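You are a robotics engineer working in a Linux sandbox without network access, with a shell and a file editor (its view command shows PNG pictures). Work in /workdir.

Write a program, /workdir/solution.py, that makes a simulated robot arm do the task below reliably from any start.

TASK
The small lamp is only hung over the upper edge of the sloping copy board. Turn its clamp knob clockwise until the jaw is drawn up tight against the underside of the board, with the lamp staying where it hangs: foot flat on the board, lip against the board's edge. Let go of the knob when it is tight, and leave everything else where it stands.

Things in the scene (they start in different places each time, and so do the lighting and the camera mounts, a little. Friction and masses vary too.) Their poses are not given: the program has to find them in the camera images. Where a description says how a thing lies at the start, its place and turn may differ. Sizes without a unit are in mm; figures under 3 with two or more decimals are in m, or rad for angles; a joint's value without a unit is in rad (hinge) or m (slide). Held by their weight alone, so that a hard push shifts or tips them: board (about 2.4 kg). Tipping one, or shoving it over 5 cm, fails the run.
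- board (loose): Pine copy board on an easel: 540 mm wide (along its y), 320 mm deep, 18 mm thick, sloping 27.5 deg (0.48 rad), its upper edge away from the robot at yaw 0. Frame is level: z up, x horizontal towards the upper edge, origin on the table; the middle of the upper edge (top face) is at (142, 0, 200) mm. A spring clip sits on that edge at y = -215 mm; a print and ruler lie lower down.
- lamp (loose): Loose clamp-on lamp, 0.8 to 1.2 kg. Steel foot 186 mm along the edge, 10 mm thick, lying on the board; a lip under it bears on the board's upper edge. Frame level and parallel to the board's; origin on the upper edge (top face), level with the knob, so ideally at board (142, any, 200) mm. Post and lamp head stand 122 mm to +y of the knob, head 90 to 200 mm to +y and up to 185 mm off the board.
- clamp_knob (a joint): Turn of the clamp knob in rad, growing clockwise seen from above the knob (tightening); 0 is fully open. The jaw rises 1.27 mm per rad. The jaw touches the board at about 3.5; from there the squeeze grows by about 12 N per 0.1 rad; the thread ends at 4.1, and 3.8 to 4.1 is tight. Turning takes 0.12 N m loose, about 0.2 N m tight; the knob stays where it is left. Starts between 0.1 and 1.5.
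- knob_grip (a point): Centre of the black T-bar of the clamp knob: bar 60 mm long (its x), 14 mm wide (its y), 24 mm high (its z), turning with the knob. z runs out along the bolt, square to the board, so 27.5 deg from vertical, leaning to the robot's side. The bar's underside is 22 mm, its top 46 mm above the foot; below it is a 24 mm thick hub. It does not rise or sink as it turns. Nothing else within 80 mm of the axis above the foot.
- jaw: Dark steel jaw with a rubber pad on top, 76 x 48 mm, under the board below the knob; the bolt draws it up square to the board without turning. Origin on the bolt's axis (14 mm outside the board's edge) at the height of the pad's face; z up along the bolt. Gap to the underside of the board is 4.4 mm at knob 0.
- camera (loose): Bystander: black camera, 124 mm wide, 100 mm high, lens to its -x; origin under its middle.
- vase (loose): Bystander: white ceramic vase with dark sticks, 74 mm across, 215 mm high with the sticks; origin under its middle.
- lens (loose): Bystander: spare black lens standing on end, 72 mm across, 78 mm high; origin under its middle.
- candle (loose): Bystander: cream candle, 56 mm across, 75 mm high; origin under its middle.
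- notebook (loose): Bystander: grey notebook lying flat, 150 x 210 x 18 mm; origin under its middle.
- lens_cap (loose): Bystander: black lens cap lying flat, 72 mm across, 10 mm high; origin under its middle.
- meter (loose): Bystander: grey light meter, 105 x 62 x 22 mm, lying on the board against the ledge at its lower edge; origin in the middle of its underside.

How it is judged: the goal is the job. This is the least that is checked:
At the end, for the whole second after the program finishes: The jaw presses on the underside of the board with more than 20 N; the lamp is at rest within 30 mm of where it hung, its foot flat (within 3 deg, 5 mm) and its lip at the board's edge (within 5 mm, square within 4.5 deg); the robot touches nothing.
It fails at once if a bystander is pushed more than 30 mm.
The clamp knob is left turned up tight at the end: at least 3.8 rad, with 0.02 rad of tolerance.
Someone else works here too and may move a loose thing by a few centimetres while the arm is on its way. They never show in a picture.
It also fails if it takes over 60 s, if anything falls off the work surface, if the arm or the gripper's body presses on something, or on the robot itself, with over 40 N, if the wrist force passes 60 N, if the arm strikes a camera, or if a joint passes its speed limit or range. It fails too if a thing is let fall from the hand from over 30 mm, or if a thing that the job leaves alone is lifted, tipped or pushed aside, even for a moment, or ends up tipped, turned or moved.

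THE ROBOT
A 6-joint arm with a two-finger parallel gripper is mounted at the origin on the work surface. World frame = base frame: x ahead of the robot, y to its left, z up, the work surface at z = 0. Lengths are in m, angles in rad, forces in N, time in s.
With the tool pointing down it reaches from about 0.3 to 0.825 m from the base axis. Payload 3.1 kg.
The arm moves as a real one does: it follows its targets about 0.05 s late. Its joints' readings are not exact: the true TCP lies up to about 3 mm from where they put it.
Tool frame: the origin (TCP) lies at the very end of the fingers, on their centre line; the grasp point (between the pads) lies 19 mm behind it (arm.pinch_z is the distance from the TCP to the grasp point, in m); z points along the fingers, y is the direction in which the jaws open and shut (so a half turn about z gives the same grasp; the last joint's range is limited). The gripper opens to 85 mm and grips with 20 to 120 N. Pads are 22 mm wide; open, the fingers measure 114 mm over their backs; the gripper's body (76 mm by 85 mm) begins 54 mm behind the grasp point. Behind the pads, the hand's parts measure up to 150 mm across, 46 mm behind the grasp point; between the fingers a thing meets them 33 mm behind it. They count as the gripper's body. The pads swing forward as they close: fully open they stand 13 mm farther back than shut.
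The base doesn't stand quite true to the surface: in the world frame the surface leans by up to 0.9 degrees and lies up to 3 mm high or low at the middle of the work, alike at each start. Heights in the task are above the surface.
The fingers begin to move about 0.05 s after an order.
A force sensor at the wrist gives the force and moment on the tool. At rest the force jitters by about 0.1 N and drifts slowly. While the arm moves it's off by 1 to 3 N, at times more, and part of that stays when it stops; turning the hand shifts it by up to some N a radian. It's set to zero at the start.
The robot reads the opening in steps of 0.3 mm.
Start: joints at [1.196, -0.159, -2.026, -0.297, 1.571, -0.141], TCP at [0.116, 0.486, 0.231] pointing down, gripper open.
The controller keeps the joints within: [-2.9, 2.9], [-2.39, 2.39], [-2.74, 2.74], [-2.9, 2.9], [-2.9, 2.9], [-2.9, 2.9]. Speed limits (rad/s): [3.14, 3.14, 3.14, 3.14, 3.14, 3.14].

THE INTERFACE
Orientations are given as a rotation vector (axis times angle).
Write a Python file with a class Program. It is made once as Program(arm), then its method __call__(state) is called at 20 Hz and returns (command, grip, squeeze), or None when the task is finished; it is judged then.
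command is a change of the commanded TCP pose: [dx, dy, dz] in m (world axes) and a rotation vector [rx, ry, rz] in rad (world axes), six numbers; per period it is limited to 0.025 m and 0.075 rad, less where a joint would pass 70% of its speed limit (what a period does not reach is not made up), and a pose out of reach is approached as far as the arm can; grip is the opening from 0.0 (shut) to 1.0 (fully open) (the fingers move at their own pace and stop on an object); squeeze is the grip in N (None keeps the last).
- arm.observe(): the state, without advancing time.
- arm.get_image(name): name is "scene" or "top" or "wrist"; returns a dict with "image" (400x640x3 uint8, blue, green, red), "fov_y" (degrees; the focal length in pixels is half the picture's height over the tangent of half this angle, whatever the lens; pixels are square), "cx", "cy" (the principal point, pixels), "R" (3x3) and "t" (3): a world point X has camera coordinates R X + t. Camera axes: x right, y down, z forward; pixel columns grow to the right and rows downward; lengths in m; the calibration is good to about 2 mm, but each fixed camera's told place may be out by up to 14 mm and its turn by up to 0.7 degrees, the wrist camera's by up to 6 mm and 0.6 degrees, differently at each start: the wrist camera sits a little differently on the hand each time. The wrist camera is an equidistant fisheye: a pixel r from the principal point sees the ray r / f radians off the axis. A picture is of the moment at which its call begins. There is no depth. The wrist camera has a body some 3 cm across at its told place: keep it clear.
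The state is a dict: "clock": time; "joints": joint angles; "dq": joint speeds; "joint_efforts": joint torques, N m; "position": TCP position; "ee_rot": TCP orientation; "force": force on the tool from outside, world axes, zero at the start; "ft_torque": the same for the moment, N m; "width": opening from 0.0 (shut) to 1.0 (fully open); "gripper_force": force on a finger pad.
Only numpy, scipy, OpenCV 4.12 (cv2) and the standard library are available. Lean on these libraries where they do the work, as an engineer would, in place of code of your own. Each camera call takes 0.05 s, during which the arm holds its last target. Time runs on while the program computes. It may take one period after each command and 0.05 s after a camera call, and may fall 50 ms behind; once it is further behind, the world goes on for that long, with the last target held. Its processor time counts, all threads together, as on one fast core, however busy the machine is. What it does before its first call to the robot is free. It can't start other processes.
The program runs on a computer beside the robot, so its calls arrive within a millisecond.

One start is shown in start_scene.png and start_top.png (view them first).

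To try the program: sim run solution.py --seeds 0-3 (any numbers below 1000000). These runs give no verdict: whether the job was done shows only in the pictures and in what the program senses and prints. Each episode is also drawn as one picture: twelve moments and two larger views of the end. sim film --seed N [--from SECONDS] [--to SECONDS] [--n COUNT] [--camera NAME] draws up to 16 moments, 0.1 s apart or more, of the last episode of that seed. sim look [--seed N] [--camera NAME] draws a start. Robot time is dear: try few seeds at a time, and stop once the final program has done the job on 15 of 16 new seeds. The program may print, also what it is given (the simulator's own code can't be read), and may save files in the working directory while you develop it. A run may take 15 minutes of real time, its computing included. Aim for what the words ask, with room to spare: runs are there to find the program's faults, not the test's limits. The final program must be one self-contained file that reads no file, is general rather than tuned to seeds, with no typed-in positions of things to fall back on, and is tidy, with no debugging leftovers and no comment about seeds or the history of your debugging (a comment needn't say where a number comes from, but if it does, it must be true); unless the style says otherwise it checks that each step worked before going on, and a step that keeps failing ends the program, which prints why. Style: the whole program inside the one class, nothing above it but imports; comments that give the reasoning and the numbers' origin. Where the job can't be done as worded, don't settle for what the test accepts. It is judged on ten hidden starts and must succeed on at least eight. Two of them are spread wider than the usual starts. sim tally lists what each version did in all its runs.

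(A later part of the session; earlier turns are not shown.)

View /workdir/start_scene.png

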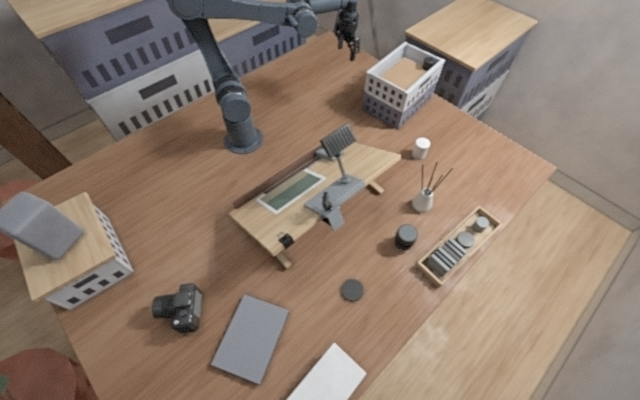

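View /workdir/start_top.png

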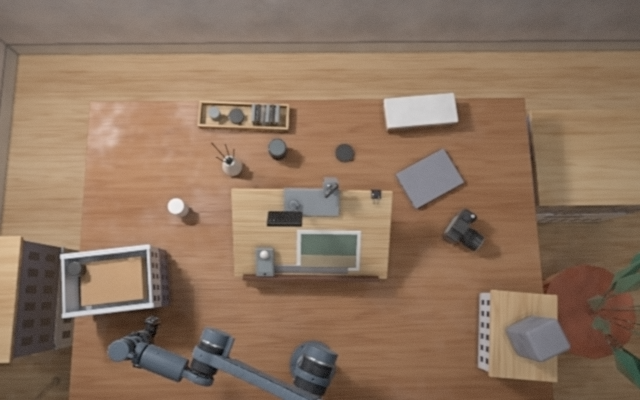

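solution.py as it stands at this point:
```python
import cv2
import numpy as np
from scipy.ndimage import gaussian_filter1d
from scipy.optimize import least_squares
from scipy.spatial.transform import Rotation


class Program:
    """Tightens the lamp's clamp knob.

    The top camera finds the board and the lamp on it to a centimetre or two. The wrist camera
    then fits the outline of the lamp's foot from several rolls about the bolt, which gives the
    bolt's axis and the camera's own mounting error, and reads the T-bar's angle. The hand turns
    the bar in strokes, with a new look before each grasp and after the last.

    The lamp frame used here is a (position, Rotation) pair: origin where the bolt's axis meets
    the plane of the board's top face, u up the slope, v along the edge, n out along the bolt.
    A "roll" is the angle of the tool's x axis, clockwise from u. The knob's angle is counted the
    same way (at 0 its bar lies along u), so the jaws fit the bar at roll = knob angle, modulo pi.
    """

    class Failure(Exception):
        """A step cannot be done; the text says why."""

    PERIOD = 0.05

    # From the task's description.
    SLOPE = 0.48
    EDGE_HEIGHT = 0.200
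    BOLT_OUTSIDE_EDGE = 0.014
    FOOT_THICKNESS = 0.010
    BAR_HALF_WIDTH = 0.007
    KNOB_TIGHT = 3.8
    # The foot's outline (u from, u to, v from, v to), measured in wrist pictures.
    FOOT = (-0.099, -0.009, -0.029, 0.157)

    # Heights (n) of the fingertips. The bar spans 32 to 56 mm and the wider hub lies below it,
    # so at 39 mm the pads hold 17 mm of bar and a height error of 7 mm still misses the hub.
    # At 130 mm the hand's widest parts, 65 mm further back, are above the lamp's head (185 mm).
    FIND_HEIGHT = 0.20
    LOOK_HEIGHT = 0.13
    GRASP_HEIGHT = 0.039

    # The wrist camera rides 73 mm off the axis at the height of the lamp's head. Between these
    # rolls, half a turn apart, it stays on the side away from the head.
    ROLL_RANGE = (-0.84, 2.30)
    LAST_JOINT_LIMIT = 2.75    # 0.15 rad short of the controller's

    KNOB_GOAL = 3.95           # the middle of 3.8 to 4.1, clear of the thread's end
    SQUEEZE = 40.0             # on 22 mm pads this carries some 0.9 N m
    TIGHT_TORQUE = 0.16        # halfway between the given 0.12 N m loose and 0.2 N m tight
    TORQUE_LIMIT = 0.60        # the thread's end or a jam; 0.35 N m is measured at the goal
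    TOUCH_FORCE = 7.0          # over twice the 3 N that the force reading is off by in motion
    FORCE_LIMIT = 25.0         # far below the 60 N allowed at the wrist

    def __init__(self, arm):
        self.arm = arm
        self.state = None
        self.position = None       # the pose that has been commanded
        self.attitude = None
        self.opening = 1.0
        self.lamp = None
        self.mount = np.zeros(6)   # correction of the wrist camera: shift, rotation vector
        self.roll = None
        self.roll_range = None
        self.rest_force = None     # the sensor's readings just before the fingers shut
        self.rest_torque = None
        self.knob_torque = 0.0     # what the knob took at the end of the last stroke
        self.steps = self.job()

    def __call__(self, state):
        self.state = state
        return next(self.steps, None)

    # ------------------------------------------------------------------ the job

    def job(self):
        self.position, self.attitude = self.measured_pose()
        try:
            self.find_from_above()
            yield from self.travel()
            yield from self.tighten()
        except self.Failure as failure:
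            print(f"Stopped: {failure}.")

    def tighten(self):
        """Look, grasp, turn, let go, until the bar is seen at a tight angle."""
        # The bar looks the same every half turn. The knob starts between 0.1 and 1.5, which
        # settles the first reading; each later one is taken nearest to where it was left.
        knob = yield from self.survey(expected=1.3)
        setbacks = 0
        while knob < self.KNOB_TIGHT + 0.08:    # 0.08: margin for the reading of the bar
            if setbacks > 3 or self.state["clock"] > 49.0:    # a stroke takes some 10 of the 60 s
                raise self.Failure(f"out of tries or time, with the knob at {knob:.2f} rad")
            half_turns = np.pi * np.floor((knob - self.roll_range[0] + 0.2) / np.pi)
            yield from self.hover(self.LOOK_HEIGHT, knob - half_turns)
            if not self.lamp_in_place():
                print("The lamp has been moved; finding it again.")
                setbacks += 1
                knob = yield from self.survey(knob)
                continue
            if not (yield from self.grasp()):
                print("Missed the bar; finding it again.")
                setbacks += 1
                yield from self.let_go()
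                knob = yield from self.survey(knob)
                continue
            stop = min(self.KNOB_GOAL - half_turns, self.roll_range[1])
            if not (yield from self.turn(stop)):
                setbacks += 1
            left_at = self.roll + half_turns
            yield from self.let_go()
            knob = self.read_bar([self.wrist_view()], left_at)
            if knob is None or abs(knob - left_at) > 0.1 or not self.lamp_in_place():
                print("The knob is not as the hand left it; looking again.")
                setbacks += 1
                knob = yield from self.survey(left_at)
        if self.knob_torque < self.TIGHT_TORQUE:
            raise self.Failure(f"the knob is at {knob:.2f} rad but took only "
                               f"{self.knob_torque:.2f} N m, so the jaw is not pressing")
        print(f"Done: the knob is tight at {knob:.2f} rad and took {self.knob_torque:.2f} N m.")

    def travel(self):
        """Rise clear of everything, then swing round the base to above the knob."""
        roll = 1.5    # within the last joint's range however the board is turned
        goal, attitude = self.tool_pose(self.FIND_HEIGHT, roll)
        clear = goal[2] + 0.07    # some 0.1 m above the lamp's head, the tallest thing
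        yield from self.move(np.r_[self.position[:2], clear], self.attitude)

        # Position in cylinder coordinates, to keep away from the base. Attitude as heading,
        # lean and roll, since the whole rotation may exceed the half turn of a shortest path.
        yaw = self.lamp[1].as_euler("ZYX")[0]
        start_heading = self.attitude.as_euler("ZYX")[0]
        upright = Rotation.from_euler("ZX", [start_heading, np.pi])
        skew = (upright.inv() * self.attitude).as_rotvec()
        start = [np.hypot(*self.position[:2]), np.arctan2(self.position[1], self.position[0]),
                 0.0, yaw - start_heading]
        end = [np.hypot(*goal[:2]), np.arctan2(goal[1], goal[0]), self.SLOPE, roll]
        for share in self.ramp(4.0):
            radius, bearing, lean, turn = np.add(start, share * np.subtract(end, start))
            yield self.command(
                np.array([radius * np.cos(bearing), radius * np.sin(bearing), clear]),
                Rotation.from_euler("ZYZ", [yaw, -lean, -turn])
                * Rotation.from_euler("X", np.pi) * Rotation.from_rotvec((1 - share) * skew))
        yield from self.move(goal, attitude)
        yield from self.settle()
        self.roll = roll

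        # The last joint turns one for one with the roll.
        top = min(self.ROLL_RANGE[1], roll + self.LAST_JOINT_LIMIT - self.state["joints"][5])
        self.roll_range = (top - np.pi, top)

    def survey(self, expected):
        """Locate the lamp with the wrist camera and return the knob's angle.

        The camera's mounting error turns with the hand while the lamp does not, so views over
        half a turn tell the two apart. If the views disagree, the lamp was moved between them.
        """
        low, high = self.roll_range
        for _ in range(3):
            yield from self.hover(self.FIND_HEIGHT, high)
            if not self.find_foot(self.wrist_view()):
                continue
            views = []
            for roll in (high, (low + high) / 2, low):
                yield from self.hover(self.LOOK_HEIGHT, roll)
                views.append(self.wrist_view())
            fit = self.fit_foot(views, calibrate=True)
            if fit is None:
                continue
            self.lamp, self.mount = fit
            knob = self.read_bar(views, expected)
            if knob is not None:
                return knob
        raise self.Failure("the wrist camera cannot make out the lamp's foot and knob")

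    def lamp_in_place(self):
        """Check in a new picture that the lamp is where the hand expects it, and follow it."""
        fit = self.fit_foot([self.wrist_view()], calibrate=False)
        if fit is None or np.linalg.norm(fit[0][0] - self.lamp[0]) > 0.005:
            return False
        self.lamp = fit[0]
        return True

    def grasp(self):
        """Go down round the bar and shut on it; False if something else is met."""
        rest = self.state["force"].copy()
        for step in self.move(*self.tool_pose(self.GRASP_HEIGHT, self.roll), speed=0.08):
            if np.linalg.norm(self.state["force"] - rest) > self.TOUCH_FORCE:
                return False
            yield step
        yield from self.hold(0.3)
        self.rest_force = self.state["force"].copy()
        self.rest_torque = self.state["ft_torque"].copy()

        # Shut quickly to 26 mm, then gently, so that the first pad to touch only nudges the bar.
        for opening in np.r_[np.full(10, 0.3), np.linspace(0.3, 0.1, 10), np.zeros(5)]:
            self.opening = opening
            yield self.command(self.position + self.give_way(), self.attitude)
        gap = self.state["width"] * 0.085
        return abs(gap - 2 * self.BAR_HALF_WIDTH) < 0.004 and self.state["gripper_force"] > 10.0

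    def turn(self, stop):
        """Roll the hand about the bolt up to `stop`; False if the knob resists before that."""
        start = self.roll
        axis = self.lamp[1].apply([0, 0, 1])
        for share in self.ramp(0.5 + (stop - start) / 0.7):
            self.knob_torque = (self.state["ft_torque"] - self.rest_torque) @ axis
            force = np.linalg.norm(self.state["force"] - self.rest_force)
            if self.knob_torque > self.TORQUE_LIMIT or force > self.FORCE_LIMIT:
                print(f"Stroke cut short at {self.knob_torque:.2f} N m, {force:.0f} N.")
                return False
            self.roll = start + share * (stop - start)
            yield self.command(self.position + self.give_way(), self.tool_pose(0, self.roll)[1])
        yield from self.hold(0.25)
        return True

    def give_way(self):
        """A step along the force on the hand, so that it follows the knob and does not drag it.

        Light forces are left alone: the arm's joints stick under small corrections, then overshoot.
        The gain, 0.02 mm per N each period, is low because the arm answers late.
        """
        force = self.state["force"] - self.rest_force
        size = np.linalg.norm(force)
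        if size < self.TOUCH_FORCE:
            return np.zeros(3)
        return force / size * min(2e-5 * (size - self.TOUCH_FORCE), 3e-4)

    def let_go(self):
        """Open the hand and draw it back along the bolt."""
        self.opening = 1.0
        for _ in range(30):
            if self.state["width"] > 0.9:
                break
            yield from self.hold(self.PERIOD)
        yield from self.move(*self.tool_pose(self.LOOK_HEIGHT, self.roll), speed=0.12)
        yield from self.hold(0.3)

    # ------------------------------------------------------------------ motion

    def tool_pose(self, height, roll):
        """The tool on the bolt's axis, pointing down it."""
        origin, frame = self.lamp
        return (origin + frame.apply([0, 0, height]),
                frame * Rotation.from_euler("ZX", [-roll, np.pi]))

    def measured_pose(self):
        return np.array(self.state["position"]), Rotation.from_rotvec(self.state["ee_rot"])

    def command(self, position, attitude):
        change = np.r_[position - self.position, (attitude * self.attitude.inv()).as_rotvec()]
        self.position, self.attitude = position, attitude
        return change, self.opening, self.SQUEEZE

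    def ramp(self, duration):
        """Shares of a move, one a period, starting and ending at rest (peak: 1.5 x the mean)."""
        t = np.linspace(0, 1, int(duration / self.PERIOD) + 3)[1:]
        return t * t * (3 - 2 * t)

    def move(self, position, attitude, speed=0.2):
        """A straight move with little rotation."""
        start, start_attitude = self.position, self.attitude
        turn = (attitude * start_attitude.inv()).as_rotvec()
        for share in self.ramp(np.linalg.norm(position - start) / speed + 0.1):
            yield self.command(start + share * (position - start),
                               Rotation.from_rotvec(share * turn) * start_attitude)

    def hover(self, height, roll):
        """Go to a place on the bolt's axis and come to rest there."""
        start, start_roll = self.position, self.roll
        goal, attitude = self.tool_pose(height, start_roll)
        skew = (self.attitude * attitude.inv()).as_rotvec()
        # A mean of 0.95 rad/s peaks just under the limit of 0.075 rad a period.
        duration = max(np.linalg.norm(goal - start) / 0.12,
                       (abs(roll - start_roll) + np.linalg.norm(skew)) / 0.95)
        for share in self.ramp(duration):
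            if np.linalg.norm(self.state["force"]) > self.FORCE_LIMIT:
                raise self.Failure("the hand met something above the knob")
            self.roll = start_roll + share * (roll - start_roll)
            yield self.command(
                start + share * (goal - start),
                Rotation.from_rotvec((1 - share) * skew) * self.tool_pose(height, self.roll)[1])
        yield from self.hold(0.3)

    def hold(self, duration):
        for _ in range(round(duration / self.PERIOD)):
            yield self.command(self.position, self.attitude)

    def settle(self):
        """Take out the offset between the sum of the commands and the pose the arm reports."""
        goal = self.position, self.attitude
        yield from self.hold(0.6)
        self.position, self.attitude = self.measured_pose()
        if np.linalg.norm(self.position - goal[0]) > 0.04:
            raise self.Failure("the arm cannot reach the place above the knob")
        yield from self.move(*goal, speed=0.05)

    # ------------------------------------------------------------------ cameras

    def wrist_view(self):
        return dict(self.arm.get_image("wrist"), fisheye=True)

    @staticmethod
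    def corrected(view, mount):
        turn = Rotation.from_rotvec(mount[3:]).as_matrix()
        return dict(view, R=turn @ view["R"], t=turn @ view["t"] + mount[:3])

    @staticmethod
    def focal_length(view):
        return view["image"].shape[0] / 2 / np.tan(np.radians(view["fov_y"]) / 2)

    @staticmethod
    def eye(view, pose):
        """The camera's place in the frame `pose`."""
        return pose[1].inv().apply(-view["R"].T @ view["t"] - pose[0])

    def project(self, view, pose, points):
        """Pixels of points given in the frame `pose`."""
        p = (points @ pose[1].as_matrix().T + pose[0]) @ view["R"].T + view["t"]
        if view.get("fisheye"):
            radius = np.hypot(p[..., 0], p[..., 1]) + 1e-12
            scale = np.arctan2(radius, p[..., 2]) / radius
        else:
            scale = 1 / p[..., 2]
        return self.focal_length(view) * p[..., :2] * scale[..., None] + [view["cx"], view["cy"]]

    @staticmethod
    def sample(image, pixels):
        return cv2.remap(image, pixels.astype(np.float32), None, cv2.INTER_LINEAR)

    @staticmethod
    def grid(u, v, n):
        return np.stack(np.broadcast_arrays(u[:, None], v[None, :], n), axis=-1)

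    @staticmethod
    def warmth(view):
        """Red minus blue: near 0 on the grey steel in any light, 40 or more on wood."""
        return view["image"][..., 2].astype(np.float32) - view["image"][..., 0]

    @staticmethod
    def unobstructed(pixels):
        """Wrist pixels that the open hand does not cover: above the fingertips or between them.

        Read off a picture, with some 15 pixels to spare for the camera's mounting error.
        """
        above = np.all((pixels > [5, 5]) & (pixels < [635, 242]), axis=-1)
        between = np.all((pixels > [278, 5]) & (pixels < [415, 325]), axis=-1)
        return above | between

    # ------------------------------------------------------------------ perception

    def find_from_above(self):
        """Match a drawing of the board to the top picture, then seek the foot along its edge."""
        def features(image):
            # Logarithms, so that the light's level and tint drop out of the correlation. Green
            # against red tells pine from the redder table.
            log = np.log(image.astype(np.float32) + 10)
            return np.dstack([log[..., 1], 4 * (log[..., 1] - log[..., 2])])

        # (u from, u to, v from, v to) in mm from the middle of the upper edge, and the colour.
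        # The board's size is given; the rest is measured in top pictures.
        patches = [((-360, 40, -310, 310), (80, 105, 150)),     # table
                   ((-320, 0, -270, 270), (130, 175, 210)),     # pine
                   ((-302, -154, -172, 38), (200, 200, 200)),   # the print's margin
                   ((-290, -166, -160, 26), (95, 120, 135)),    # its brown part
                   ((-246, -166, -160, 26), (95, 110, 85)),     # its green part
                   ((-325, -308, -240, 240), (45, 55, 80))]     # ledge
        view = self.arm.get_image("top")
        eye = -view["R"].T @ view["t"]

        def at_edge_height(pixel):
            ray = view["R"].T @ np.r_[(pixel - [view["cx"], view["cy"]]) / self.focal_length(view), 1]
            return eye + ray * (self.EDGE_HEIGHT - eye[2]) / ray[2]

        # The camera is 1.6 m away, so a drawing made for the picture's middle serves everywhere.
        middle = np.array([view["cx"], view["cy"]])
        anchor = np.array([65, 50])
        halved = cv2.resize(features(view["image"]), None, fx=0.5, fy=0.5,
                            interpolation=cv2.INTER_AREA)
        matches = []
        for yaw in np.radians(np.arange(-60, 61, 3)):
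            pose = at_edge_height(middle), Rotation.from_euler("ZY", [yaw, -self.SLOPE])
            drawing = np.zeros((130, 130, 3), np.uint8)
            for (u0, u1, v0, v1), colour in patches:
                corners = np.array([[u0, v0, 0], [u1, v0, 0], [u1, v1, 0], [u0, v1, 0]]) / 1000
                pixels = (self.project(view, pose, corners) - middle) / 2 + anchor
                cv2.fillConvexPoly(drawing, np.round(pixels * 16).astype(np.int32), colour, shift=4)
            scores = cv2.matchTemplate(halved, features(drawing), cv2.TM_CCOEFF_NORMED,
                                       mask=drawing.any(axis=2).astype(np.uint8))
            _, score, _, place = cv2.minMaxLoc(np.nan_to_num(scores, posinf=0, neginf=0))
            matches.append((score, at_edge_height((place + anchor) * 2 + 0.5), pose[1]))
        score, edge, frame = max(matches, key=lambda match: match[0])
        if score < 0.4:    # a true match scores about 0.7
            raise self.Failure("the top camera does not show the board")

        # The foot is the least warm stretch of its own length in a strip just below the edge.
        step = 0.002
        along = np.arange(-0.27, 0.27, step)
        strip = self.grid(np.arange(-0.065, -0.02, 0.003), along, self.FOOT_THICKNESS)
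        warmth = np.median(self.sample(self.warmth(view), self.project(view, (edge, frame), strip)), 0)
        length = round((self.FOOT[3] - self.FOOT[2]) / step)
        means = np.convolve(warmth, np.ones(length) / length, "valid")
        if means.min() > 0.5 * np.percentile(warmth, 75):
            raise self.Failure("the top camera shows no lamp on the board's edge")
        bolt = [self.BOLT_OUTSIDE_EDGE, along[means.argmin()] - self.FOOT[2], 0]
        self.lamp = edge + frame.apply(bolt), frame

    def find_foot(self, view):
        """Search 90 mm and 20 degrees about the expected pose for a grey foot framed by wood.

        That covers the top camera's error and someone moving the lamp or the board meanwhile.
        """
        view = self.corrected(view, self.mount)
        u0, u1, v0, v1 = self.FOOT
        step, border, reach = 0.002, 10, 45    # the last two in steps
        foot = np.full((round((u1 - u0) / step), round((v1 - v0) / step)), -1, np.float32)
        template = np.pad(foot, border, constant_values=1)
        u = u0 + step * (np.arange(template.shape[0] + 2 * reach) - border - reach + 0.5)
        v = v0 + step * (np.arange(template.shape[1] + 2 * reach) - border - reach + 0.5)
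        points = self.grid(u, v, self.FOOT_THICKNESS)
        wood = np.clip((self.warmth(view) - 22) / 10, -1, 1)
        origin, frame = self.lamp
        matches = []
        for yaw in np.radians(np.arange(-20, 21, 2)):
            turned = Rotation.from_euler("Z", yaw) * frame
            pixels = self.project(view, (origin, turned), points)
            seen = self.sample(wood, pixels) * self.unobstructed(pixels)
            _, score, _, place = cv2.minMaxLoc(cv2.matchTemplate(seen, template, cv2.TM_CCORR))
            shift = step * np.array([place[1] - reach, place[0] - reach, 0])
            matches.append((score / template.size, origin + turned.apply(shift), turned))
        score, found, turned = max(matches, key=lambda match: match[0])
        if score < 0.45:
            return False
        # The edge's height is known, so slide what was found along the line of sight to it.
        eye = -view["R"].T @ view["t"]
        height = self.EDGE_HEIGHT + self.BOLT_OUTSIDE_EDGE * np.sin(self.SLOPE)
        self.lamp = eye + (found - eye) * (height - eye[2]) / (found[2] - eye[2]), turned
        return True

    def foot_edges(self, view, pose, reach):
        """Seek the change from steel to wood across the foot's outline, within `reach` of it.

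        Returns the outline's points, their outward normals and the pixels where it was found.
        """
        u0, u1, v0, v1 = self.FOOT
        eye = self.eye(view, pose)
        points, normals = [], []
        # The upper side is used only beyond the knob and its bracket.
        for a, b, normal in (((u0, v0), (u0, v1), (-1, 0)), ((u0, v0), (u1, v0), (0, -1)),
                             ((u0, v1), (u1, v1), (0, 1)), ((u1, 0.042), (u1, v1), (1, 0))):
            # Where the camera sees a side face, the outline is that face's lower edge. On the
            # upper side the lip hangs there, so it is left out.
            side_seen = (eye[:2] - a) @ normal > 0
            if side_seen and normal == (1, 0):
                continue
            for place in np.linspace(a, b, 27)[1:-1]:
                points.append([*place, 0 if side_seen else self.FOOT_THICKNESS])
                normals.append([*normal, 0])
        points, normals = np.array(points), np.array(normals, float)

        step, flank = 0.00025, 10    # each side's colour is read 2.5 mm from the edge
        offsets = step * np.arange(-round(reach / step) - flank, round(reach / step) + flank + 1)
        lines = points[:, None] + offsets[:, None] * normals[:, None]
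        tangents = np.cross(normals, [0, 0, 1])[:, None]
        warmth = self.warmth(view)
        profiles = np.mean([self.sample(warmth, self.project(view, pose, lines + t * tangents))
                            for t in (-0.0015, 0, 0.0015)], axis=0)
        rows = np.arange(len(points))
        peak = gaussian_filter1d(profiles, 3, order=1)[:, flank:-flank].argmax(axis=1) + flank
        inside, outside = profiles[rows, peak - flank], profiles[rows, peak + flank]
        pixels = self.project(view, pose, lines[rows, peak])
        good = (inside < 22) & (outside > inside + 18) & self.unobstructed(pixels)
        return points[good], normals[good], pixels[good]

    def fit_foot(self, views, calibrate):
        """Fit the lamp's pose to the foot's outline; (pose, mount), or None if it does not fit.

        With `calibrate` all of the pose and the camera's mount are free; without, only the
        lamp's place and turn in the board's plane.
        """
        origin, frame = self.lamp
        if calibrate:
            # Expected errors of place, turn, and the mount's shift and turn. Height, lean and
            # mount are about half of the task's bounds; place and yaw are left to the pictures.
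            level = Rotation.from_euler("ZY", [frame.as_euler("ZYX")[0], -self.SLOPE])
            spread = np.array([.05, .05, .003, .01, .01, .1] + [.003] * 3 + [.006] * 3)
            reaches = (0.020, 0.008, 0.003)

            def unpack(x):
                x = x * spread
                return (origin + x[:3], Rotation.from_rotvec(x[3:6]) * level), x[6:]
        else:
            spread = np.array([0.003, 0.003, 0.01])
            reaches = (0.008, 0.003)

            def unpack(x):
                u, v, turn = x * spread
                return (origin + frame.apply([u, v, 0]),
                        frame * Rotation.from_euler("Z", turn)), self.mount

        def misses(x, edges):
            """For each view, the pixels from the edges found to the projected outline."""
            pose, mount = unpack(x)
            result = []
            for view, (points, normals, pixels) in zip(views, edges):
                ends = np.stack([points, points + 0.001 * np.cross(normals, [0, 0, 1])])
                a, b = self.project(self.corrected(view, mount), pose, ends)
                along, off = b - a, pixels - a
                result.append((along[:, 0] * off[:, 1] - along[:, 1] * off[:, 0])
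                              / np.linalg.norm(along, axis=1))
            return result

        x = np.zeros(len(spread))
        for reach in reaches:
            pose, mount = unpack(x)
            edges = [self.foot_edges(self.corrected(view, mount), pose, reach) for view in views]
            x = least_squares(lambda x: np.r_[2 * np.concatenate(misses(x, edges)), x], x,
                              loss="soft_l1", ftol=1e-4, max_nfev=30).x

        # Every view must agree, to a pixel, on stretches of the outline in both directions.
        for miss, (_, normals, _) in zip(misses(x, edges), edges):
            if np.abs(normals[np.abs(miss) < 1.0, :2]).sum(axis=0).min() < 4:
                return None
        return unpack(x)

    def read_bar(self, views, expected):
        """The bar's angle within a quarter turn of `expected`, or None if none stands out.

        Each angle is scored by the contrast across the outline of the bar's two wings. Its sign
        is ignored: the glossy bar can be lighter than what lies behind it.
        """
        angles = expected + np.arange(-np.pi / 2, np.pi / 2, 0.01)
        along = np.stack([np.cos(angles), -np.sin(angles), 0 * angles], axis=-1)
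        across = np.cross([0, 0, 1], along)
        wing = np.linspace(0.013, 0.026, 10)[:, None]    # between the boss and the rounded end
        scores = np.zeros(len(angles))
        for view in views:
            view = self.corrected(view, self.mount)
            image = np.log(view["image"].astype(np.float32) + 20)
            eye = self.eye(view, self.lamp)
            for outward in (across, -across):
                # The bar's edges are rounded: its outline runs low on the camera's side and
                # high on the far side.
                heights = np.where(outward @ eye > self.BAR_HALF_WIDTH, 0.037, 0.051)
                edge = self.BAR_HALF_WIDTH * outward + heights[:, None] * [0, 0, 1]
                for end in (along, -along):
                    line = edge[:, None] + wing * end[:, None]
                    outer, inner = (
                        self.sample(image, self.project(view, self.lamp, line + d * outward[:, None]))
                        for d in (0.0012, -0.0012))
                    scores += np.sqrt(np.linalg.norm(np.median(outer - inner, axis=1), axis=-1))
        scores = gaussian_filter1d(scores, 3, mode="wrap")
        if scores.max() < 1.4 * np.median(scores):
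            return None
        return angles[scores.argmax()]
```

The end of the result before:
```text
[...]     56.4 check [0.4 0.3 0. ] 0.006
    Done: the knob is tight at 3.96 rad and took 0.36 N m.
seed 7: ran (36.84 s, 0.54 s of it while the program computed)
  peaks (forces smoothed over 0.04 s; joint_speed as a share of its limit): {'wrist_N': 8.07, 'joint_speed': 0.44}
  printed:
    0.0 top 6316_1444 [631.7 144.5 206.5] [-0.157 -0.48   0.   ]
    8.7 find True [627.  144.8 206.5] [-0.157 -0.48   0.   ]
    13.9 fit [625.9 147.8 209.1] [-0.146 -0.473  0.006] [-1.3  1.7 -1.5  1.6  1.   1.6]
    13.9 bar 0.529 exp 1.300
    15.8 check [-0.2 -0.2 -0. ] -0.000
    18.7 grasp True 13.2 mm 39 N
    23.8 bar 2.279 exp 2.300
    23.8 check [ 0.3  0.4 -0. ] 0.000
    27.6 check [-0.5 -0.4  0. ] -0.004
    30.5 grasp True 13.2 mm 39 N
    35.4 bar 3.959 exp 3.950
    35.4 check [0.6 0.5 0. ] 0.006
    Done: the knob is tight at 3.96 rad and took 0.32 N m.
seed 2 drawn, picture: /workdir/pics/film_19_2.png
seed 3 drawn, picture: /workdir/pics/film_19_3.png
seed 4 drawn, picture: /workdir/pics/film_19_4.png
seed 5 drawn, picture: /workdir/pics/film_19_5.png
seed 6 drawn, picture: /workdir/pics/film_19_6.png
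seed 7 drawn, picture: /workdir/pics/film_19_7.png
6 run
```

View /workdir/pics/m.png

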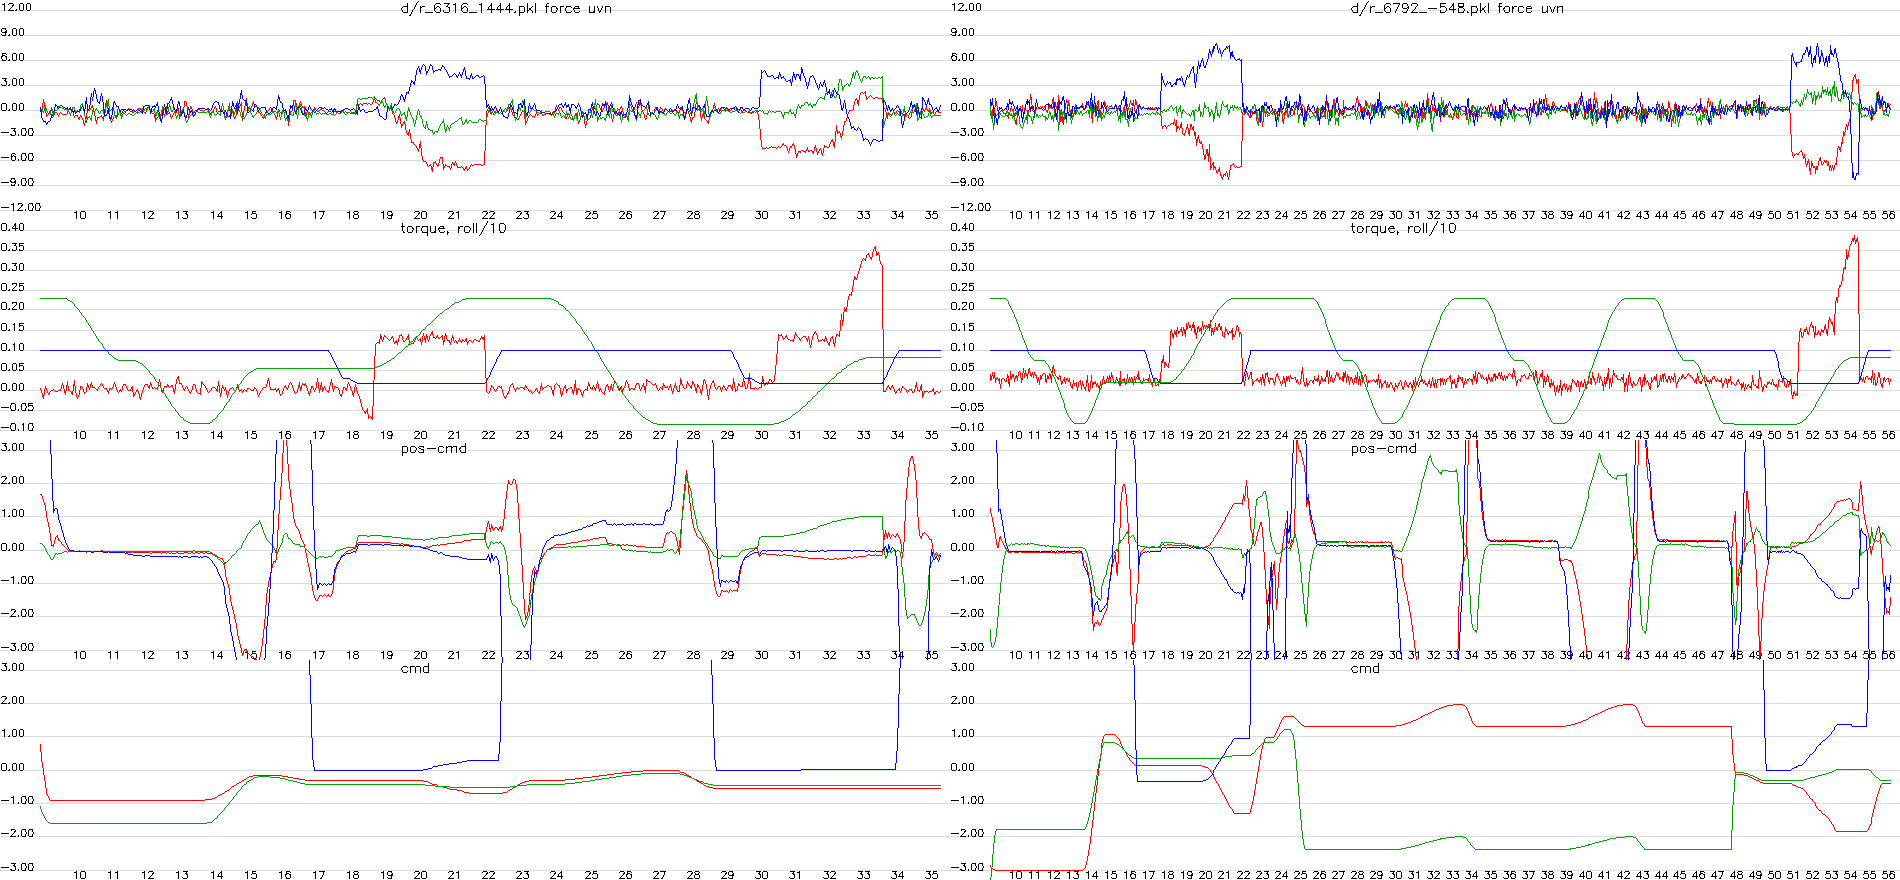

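```bash
cd /workdir; cat > off2.py <<'E'
import pickle,glob,numpy as np,time,sys
from solution import *
d=pickle.load(open('d/r_6792_-548.pkl','rb'));P=Program(None);P.lamp,P.mount=d['lamp'],d['mount']
T=[]
for i in (1,2,3,5,7,8,9,11,12):
    v=P.corrected(d['views'][i][0],P.mount);im=v['image'].copy()
    pts,n,px=P.foot_edges(v,P.lamp,.003)
    for p in px: cv2.circle(im,tuple(np.round(p).astype(int)),1,(0,255,0),-1)
    T.append(im);print(i,np.abs(n).sum(0))
cv2.imwrite('pics/m.png',np.vstack([np.hstack(T[k:k+3]) for k in (0,3,6)]))
E
python3 off2.py
```

View /workdir/pics/m.png

```text
1 [32.  4.  0.]
2 [15. 23.  0.]
3 [15. 48.  0.]
5 [32. 12.  0.]
7 [31.  3.  0.]
8 [14. 21.  0.]
9 [16. 43.  0.]
11 [31.  4.  0.]
12 [13. 21.  0.]
```

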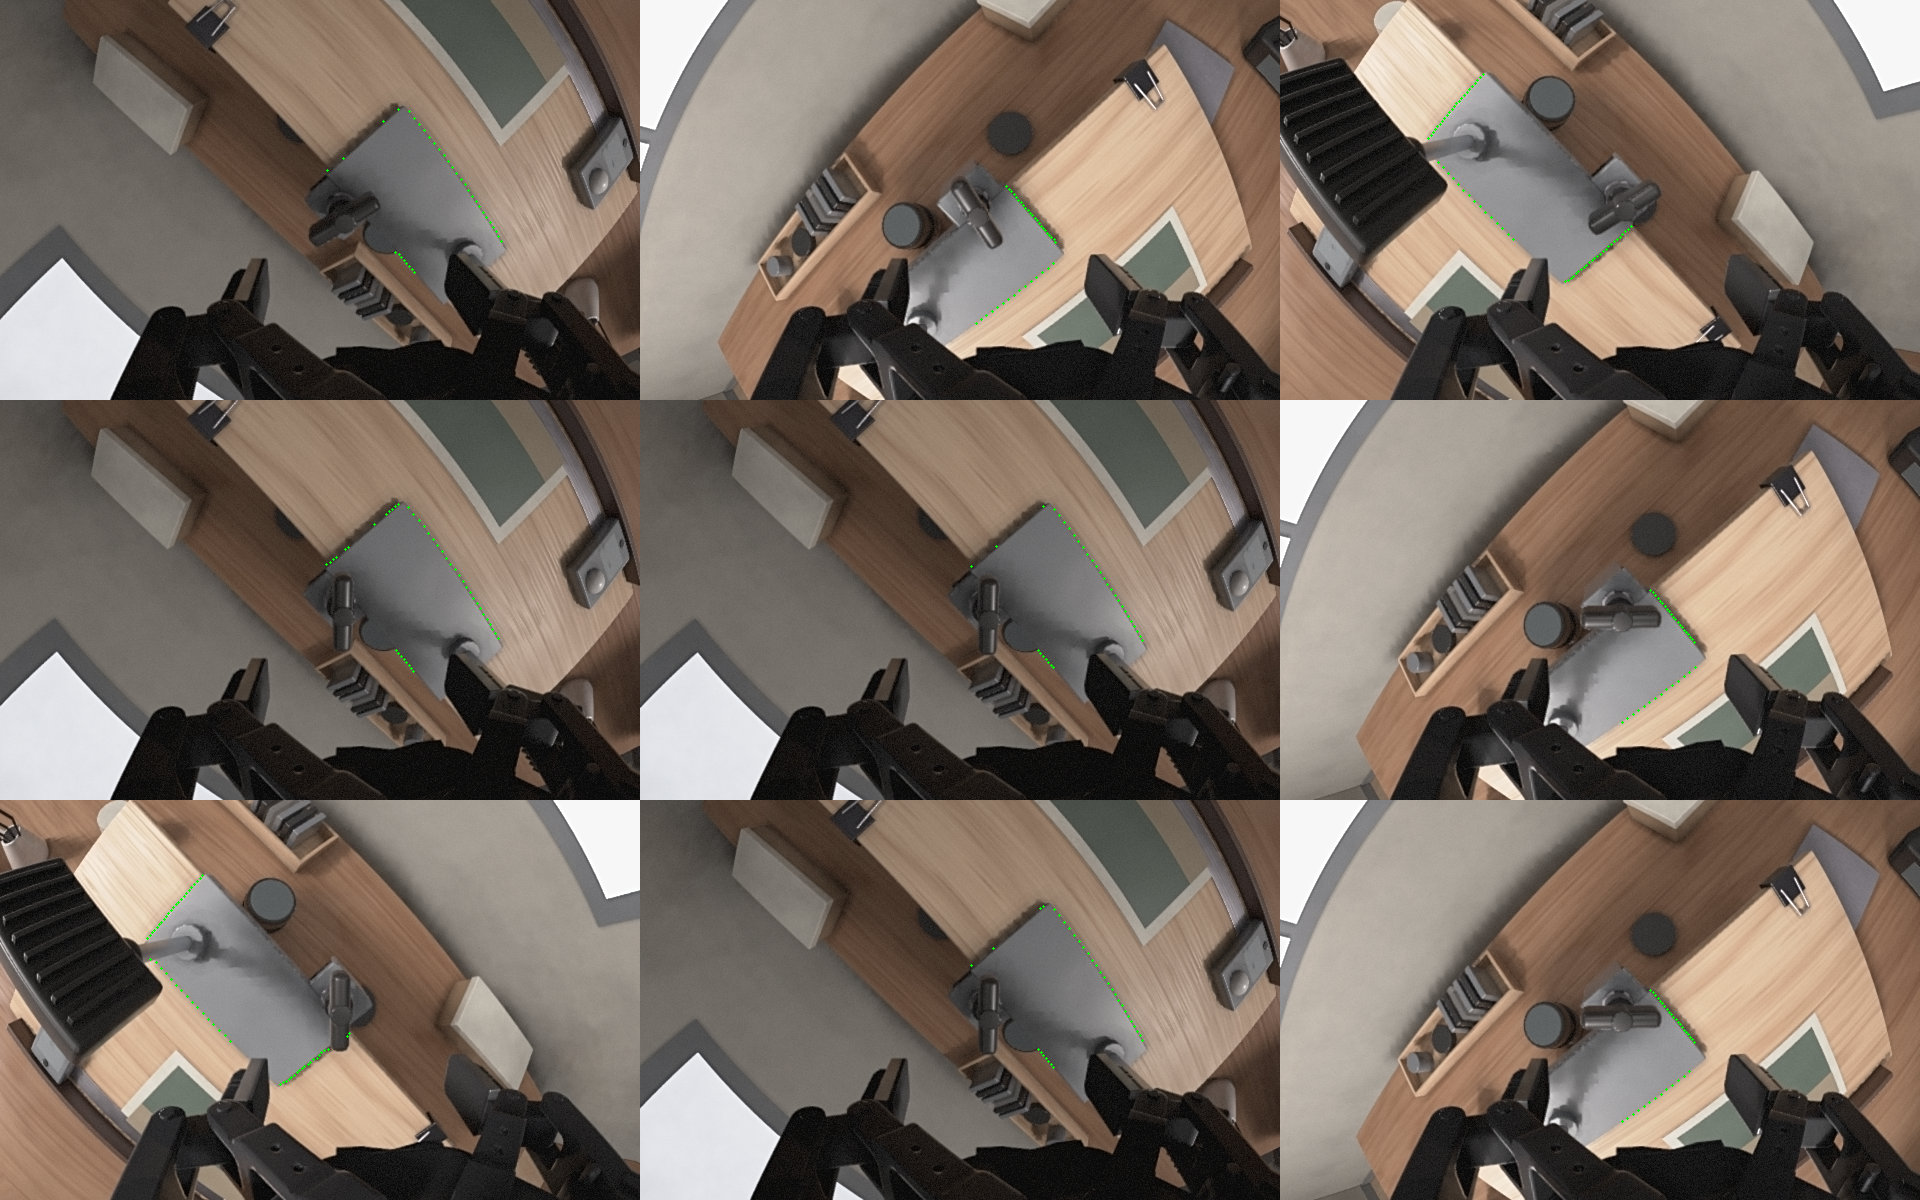

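```bash
cd /workdir; python3 - <<'E'
s=open('solution.py').read()
def rep(a,b):
    global s
    assert s.count(a)==1,a
    s=s.replace(a,b)
rep('''        """Red minus blue: near 0 on the grey steel in any light, 40 or more on wood."""
        return view["image"][..., 2].astype(np.float32) - view["image"][..., 0]
''','''        """Red against blue: near 0 on steel and about 0.2 on wood, in light or in shadow."""
        blue, _, red = cv2.split(view["image"].astype(np.float32))
        return (red - blue) / (red + blue + 10)    # the 10 quiets the noise on black things
''')
rep("np.clip((self.warmth(view) - 22) / 10, -1, 1)","np.clip((self.warmth(view) - 0.09) / 0.04, -1, 1)")
rep("(inside < 22) & (outside > inside + 18)","(inside < 0.10) & (outside > inside + 0.06)")
open('solution.py','w').write(s)
E
cat > off3.py <<'E'
import pickle,glob,numpy as np,time,sys,solution
from solution import *
class A:
    def get_image(s,n): return s.im
U=[]
for f in sorted(glob.glob('d/r_*')):
    d=pickle.load(open(f,'rb'));a=A();a.im=d['top'];P=Program(a);got={}
    def tr(fr,ev,arg):
        if fr.f_code.co_name not in('find_foot','fit_foot','read_bar','find_from_above'): return None
        def loc(fr,ev,arg):
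            if ev=='return': got[fr.f_code.co_name]=dict(fr.f_locals)
            return loc
        return loc
    sys.settrace(tr)
    P.find_from_above();V=[v[0] for v in d['views']];P.find_foot(V[0]);r=P.fit_foot(V[1:4],True);g=got['fit_foot']
    cnt=[np.abs(n[np.abs(m)<1,:2]).sum(0).astype(int).tolist() for m,(_,n,_) in zip(g['misses'](g['x'],g['edges']),g['edges'])]
    P.lamp,P.mount=r;k=P.read_bar(V[1:4],1.3);sys.settrace(None)
    sc=got['read_bar']['scores'];an=got['read_bar']['angles'];t=got['find_from_above']
    w=[]
    for v in V[1:4]:
        c=P.corrected(v,P.mount);W=P.warmth(v)
        for us in (np.linspace(-.09,-.05,5),np.linspace(-.13,-.105,5)): w.append(np.median(P.sample(W,P.project(c,P.lamp,P.grid(us,np.linspace(-.02,.03,5),.01)))))
    print(f[4:-4],'top %.2f %.2f/%.2f find %.2f'%(t['score'],t['means'].min(),np.percentile(t['warmth'],75),got['find_foot']['score']),cnt,'bar %.2f pk/med %.2f pk/2nd %.2f'%(k,sc.max()/np.median(sc),sc.max()/sc[abs(an-k)>.2].max()),np.round(w,2),np.round(P.lamp[1].inv().apply(P.lamp[0]-d['views'][4][1][0])*1e3,1))
    row=[]
    for v in V[1:4]:
        im=P.sample(v['image'],P.project(P.corrected(v,P.mount),P.lamp,P.grid(np.arange(.035,-.035,-.00025)[:280],np.arange(.035,-.035,-.00025)[:280],.056)))
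        im=cv2.convertScaleAbs(im,alpha=130/im.mean());cv2.circle(im,(140,140),32,(0,0,255));cv2.line(im,(140,140),(int(140+130*np.sin(k)),int(140-130*np.cos(k))),(0,255,0));row.append(im)
    U.append(np.vstack(row))
cv2.imwrite('pics/m.png',np.hstack(U[:8]))
E
python3 off3.py
```

View /workdir/pics/m.png

```text
5850_-185 top 0.70 -0.01/0.21 find 0.80 [[33, 25], [9, 15], [12, 50]] bar 1.22 pk/med 2.35 pk/2nd 1.50 [-0.01  0.17 -0.01  0.17 -0.01  0.04] [-0.1 -0.2 -0. ]
6316_1444 top 0.67 -0.01/0.21 find 0.76 [[32, 25], [15, 23], [15, 48]] bar 0.54 pk/med 2.43 pk/2nd 1.84 [-0.01  0.17 -0.01  0.18 -0.01  0.02] [ 0.4 -0.1  0. ]
6321_-257 top 0.66 -0.01/0.21 find 0.76 [[37, 25], [15, 23], [16, 49]] bar 0.65 pk/med 2.52 pk/2nd 1.79 [-0.    0.17 -0.    0.17 -0.    0.05] [0.5 0.4 0. ]
6601_-893 top 0.67 -0.02/0.20 find 0.75 [[38, 25], [14, 21], [14, 49]] bar 0.89 pk/med 2.75 pk/2nd 1.94 [-0.01  0.16 -0.01  0.16 -0.01  0.06] [0.8 0.3 0. ]
6769_-1371 top 0.63 -0.01/0.22 find 0.77 [[38, 25], [15, 24], [16, 49]] bar 1.36 pk/med 3.40 pk/2nd 1.96 [-0.01  0.17 -0.01  0.17 -0.01  0.05] [ 0.1 -0.1  0. ]
6792_-548 top 0.70 0.00/0.17 find 0.71 [[31, 24], [15, 23], [15, 47]] bar 0.17 pk/med 2.05 pk/2nd 1.51 [-0.    0.15 -0.01  0.16 -0.01  0.08] [ 0.3  0.7 -1. ]
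6938_1088 top 0.69 -0.01/0.19 find 0.83 [[31, 23], [9, 19], [12, 43]] bar 1.25 pk/med 1.94 pk/2nd 1.04 [-0.    0.15 -0.01  0.15 -0.01  0.04] [ 0.3  0.5 -1.1]
6949_-677 top 0.64 -0.02/0.19 find 0.80 [[32, 24], [18, 24], [15, 46]] bar 1.01 pk/med 2.44 pk/2nd 1.42 [-0.01  0.16 -0.01  0.17 -0.01  0.05] [ 0.3  0.4 -0.1]
```

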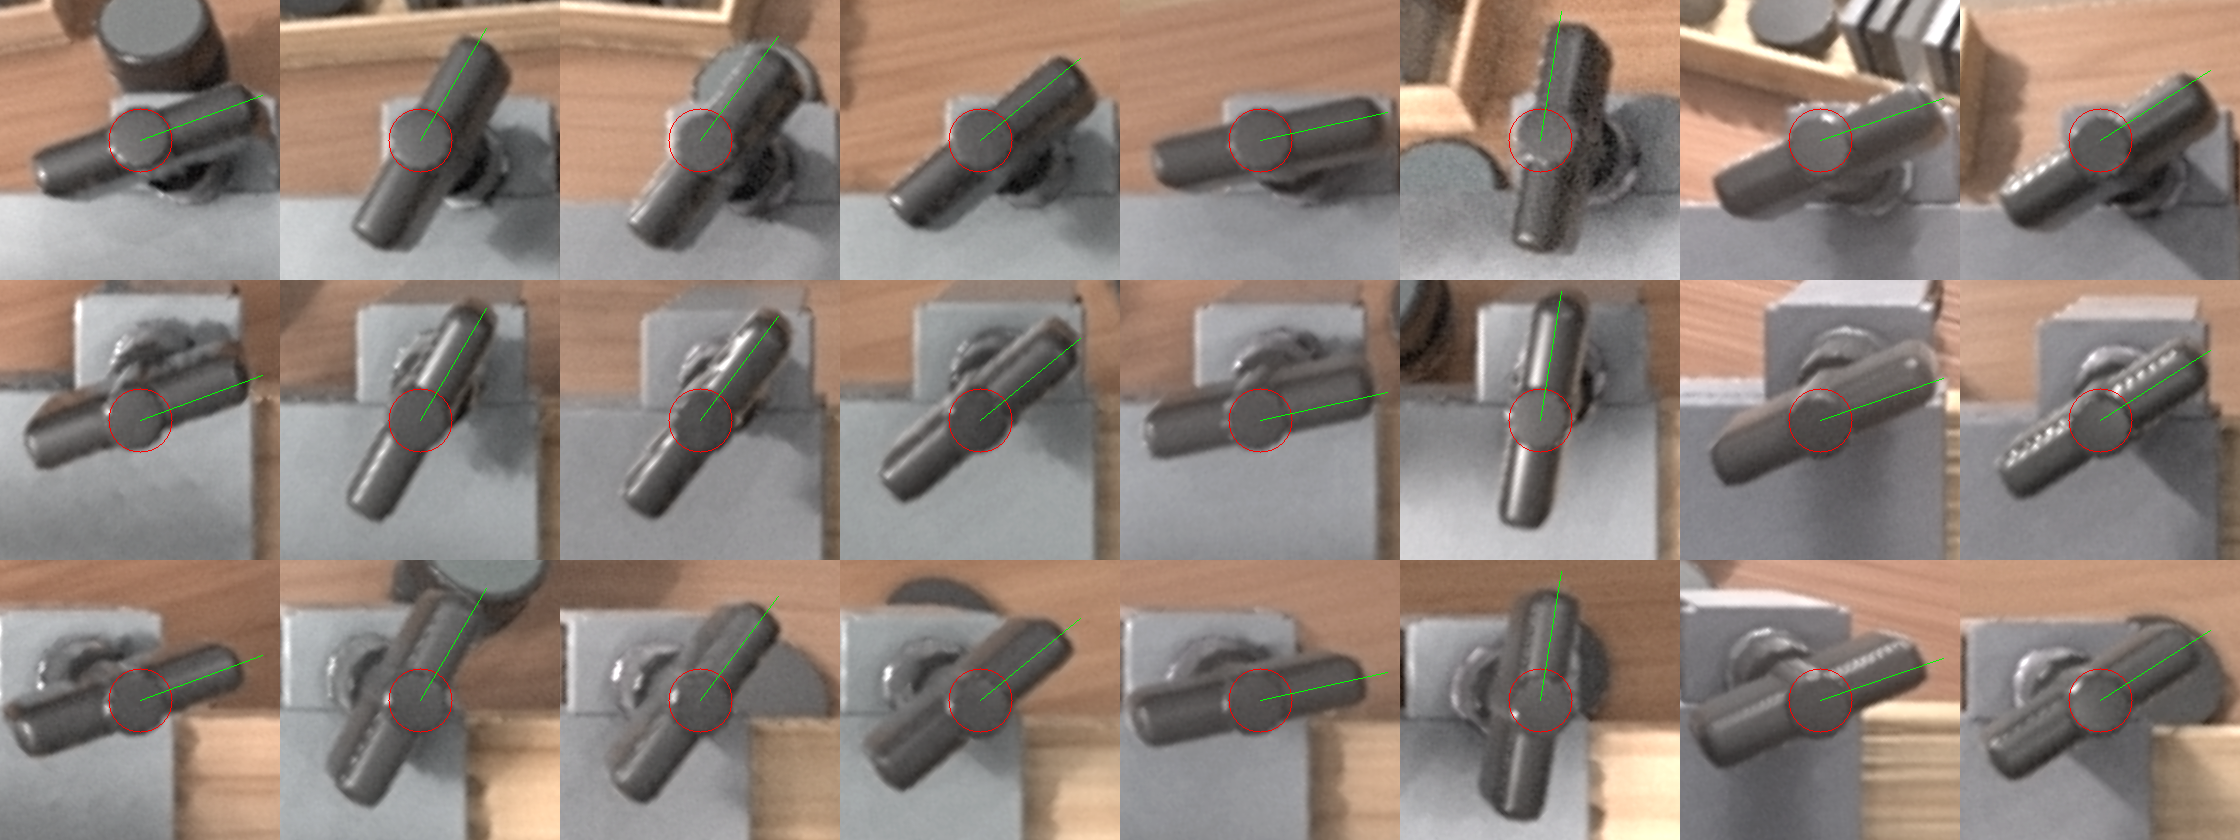

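```bash
cd /workdir; cat > off4.py <<'E'
import pickle,glob,numpy as np
from solution import *
def score(P,views,angles,mode):
    along=np.stack([np.cos(angles),-np.sin(angles),0*angles],-1);across=np.cross([0,0,1],along)
    wing=np.linspace(.012,.026,8);wing=np.r_[-wing,wing];w=np.arange(-.014,.0141,.0007)
    S=0
    for v in views:
        v=P.corrected(v,P.mount);im=cv2.GaussianBlur(np.log(v['image'].astype(np.float32)+20),(0,0),.7)
        X=wing[None,:,None,None]*along[:,None,None]+w[None,None,:,None]*across[:,None,None]+[0,0,.044]
        I=P.sample(im,P.project(v,P.lamp,X).reshape(len(angles),-1,2)).reshape(len(angles),16,len(w),3)
        g=I[:,:,2:]-I[:,:,:-2];ww=w[1:-1]
        a,b=np.median(g[:,:8],1),np.median(g[:,8:],1)
        if mode==0: c=np.sqrt(np.maximum((a*b).sum(-1),0)); S=S+c.sum(1)
        if mode==1: c=np.maximum((a*b).sum(-1),0)**.25; S=S+c[:,ww<-.004].max(1)+c[:,ww>.004].max(1)
        if mode==2: c=np.linalg.norm(np.median(g,1),axis=-1); S=S+c.sum(1)
        if mode==3:
            c=np.linalg.norm(g.mean(1),axis=-1); S=S+np.sqrt(c[:,ww<-.004].max(1)*c[:,ww>.004].max(1))
        if mode==4:
            c=np.linalg.norm(g.mean(1),axis=-1); S=S+c.sum(1)/np.linalg.norm(g,axis=-1).mean(1).sum(1)
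    return gaussian_filter1d(S,2,mode='wrap')
for mode in range(5):
  print('mode',mode);E=[];Q=[];R=[]
  for f in sorted(glob.glob('d/r_*')):
    d=pickle.load(open(f,'rb'));P=Program(None);V=d['views'];P.lamp,P.mount=V[4][1:3]
    an=1.3+np.arange(-np.pi/2,np.pi/2,.01);s=score(P,[v[0] for v in V[1:4]],an,mode);k=an[s.argmax()]
    R.append('%.2f(%.1f,%.1f)'%(k,s.max()/s[abs(an-k)>.2].max(),s.max()/np.median(s)))
    for i,tr in ((5,2.3),(-2,2.3),(-1,3.95)):
        P.lamp,P.mount=V[i][1:3];an=tr+np.arange(-np.pi/2,np.pi/2,.01);s=score(P,[V[i][0]],an,mode);E.append(an[s.argmax()]-tr);Q.append(s[abs(an-tr)<.1].max()/s[abs(an-tr)>.2].max())
  print(R);print(np.round(E,2));print(np.round(Q,1))
E
python3 off4.py
```

```text
mode 0
['1.24(1.6,7.2)', '0.52(3.4,7.1)', '0.64(3.3,9.4)', '0.88(2.8,8.8)', '1.36(1.8,14.7)', '0.17(2.8,6.8)', '1.15(2.2,5.6)', '1.01(2.8,11.4)']
[-0.   -1.48  0.01 -0.01 -1.51 -0.02 -0.01 -1.49 -0.   -0.   -1.49 -0.
 -0.   -1.51 -0.02 -0.01 -1.51 -0.02 -0.01 -1.49 -0.   -0.   -1.5  -0.01]
[2.7 0.1 2.7 2.2 0.1 2.7 1.3 0.  4.5 1.6 0.1 2.8 1.7 0.1 2.5 2.3 0.1 2.1
 2.8 0.1 1.5 1.6 0.1 2.1]
mode 1
['1.24(1.4,2.9)', '0.52(1.7,2.8)', '0.64(1.8,2.8)', '0.88(1.9,3.3)', '1.36(1.6,4.5)', '0.17(1.6,2.6)', '1.16(1.5,2.5)', '1.01(1.8,3.2)']
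[-0.   -1.49 -0.   -0.01 -1.52 -0.02 -0.   -1.5  -0.01 -0.   -1.49 -0.
 -0.   -1.51 -0.02 -0.01 -1.52 -0.02 -0.01 -1.49 -0.    0.01 -1.49 -0.01]
[1.5 0.3 1.8 1.6 0.2 2.  1.6 0.2 2.  1.5 0.2 1.7 1.8 0.3 2.  1.6 0.2 1.6
 1.8 0.3 1.6 1.5 0.2 1.4]
mode 2
['1.25(1.4,5.8)', '0.52(1.9,5.3)', '0.64(1.7,6.4)', '0.88(1.7,5.4)', '1.36(1.8,8.7)', '0.17(1.9,4.7)', '1.15(1.7,4.5)', '1.00(1.7,6.4)']
[-0.   -1.49 -0.   -0.01 -1.51 -0.02 -0.02 -1.5  -0.01  0.01 -1.49 -0.
 -0.   -1.51 -0.02 -0.01 -1.52 -0.02 -0.01 -1.5  -0.   -0.01 -1.5  -0.01]
[1.8 0.1 2.  1.7 0.1 2.1 1.5 0.1 2.4 1.8 0.1 2.  1.5 0.1 2.1 1.7 0.1 1.6
 2.2 0.1 1.3 1.4 0.2 1.8]
mode 3
['1.24(1.8,5.4)', '0.52(1.9,4.3)', '0.64(1.7,4.5)', '0.88(2.0,6.6)', '1.36(2.0,8.2)', '0.17(1.9,4.5)', '1.15(1.6,4.2)', '1.01(1.8,4.5)']
[-0.   -1.48 -0.   -0.01 -1.51 -0.02 -0.    1.55 -0.   -0.   -1.49 -0.
 -0.   -1.51 -0.02 -0.01 -1.52 -0.02 -0.01 -1.49 -0.    0.01 -1.49 -0.01]
[1.7 0.1 2.3 1.7 0.1 2.3 1.6 0.1 1.6 1.6 0.1 2.  1.7 0.2 2.2 2.1 0.1 2.3
 2.6 0.1 1.8 1.6 0.1 1.6]
mode 4
['1.25(1.2,1.8)', '0.52(1.5,1.8)', '0.64(1.4,1.8)', '0.89(1.4,1.9)', '1.36(1.3,1.9)', '0.17(1.5,2.1)', '1.15(1.5,1.9)', '1.01(1.4,1.8)']
[-0.   -1.48  0.01 -0.02 -1.51 -0.02 -0.02 -1.49 -0.    0.01 -1.48  0.01
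  0.01 -1.5  -0.01 -0.01 -1.51 -0.01 -0.02 -1.49  0.01  0.01 -1.49 -0.01]
[1.4 0.7 1.4 1.3 0.7 1.2 1.2 0.6 1.5 1.2 0.7 1.3 1.2 0.8 1.2 1.6 0.6 1.3
 1.3 0.8 1.1 1.2 0.7 1.4]
```

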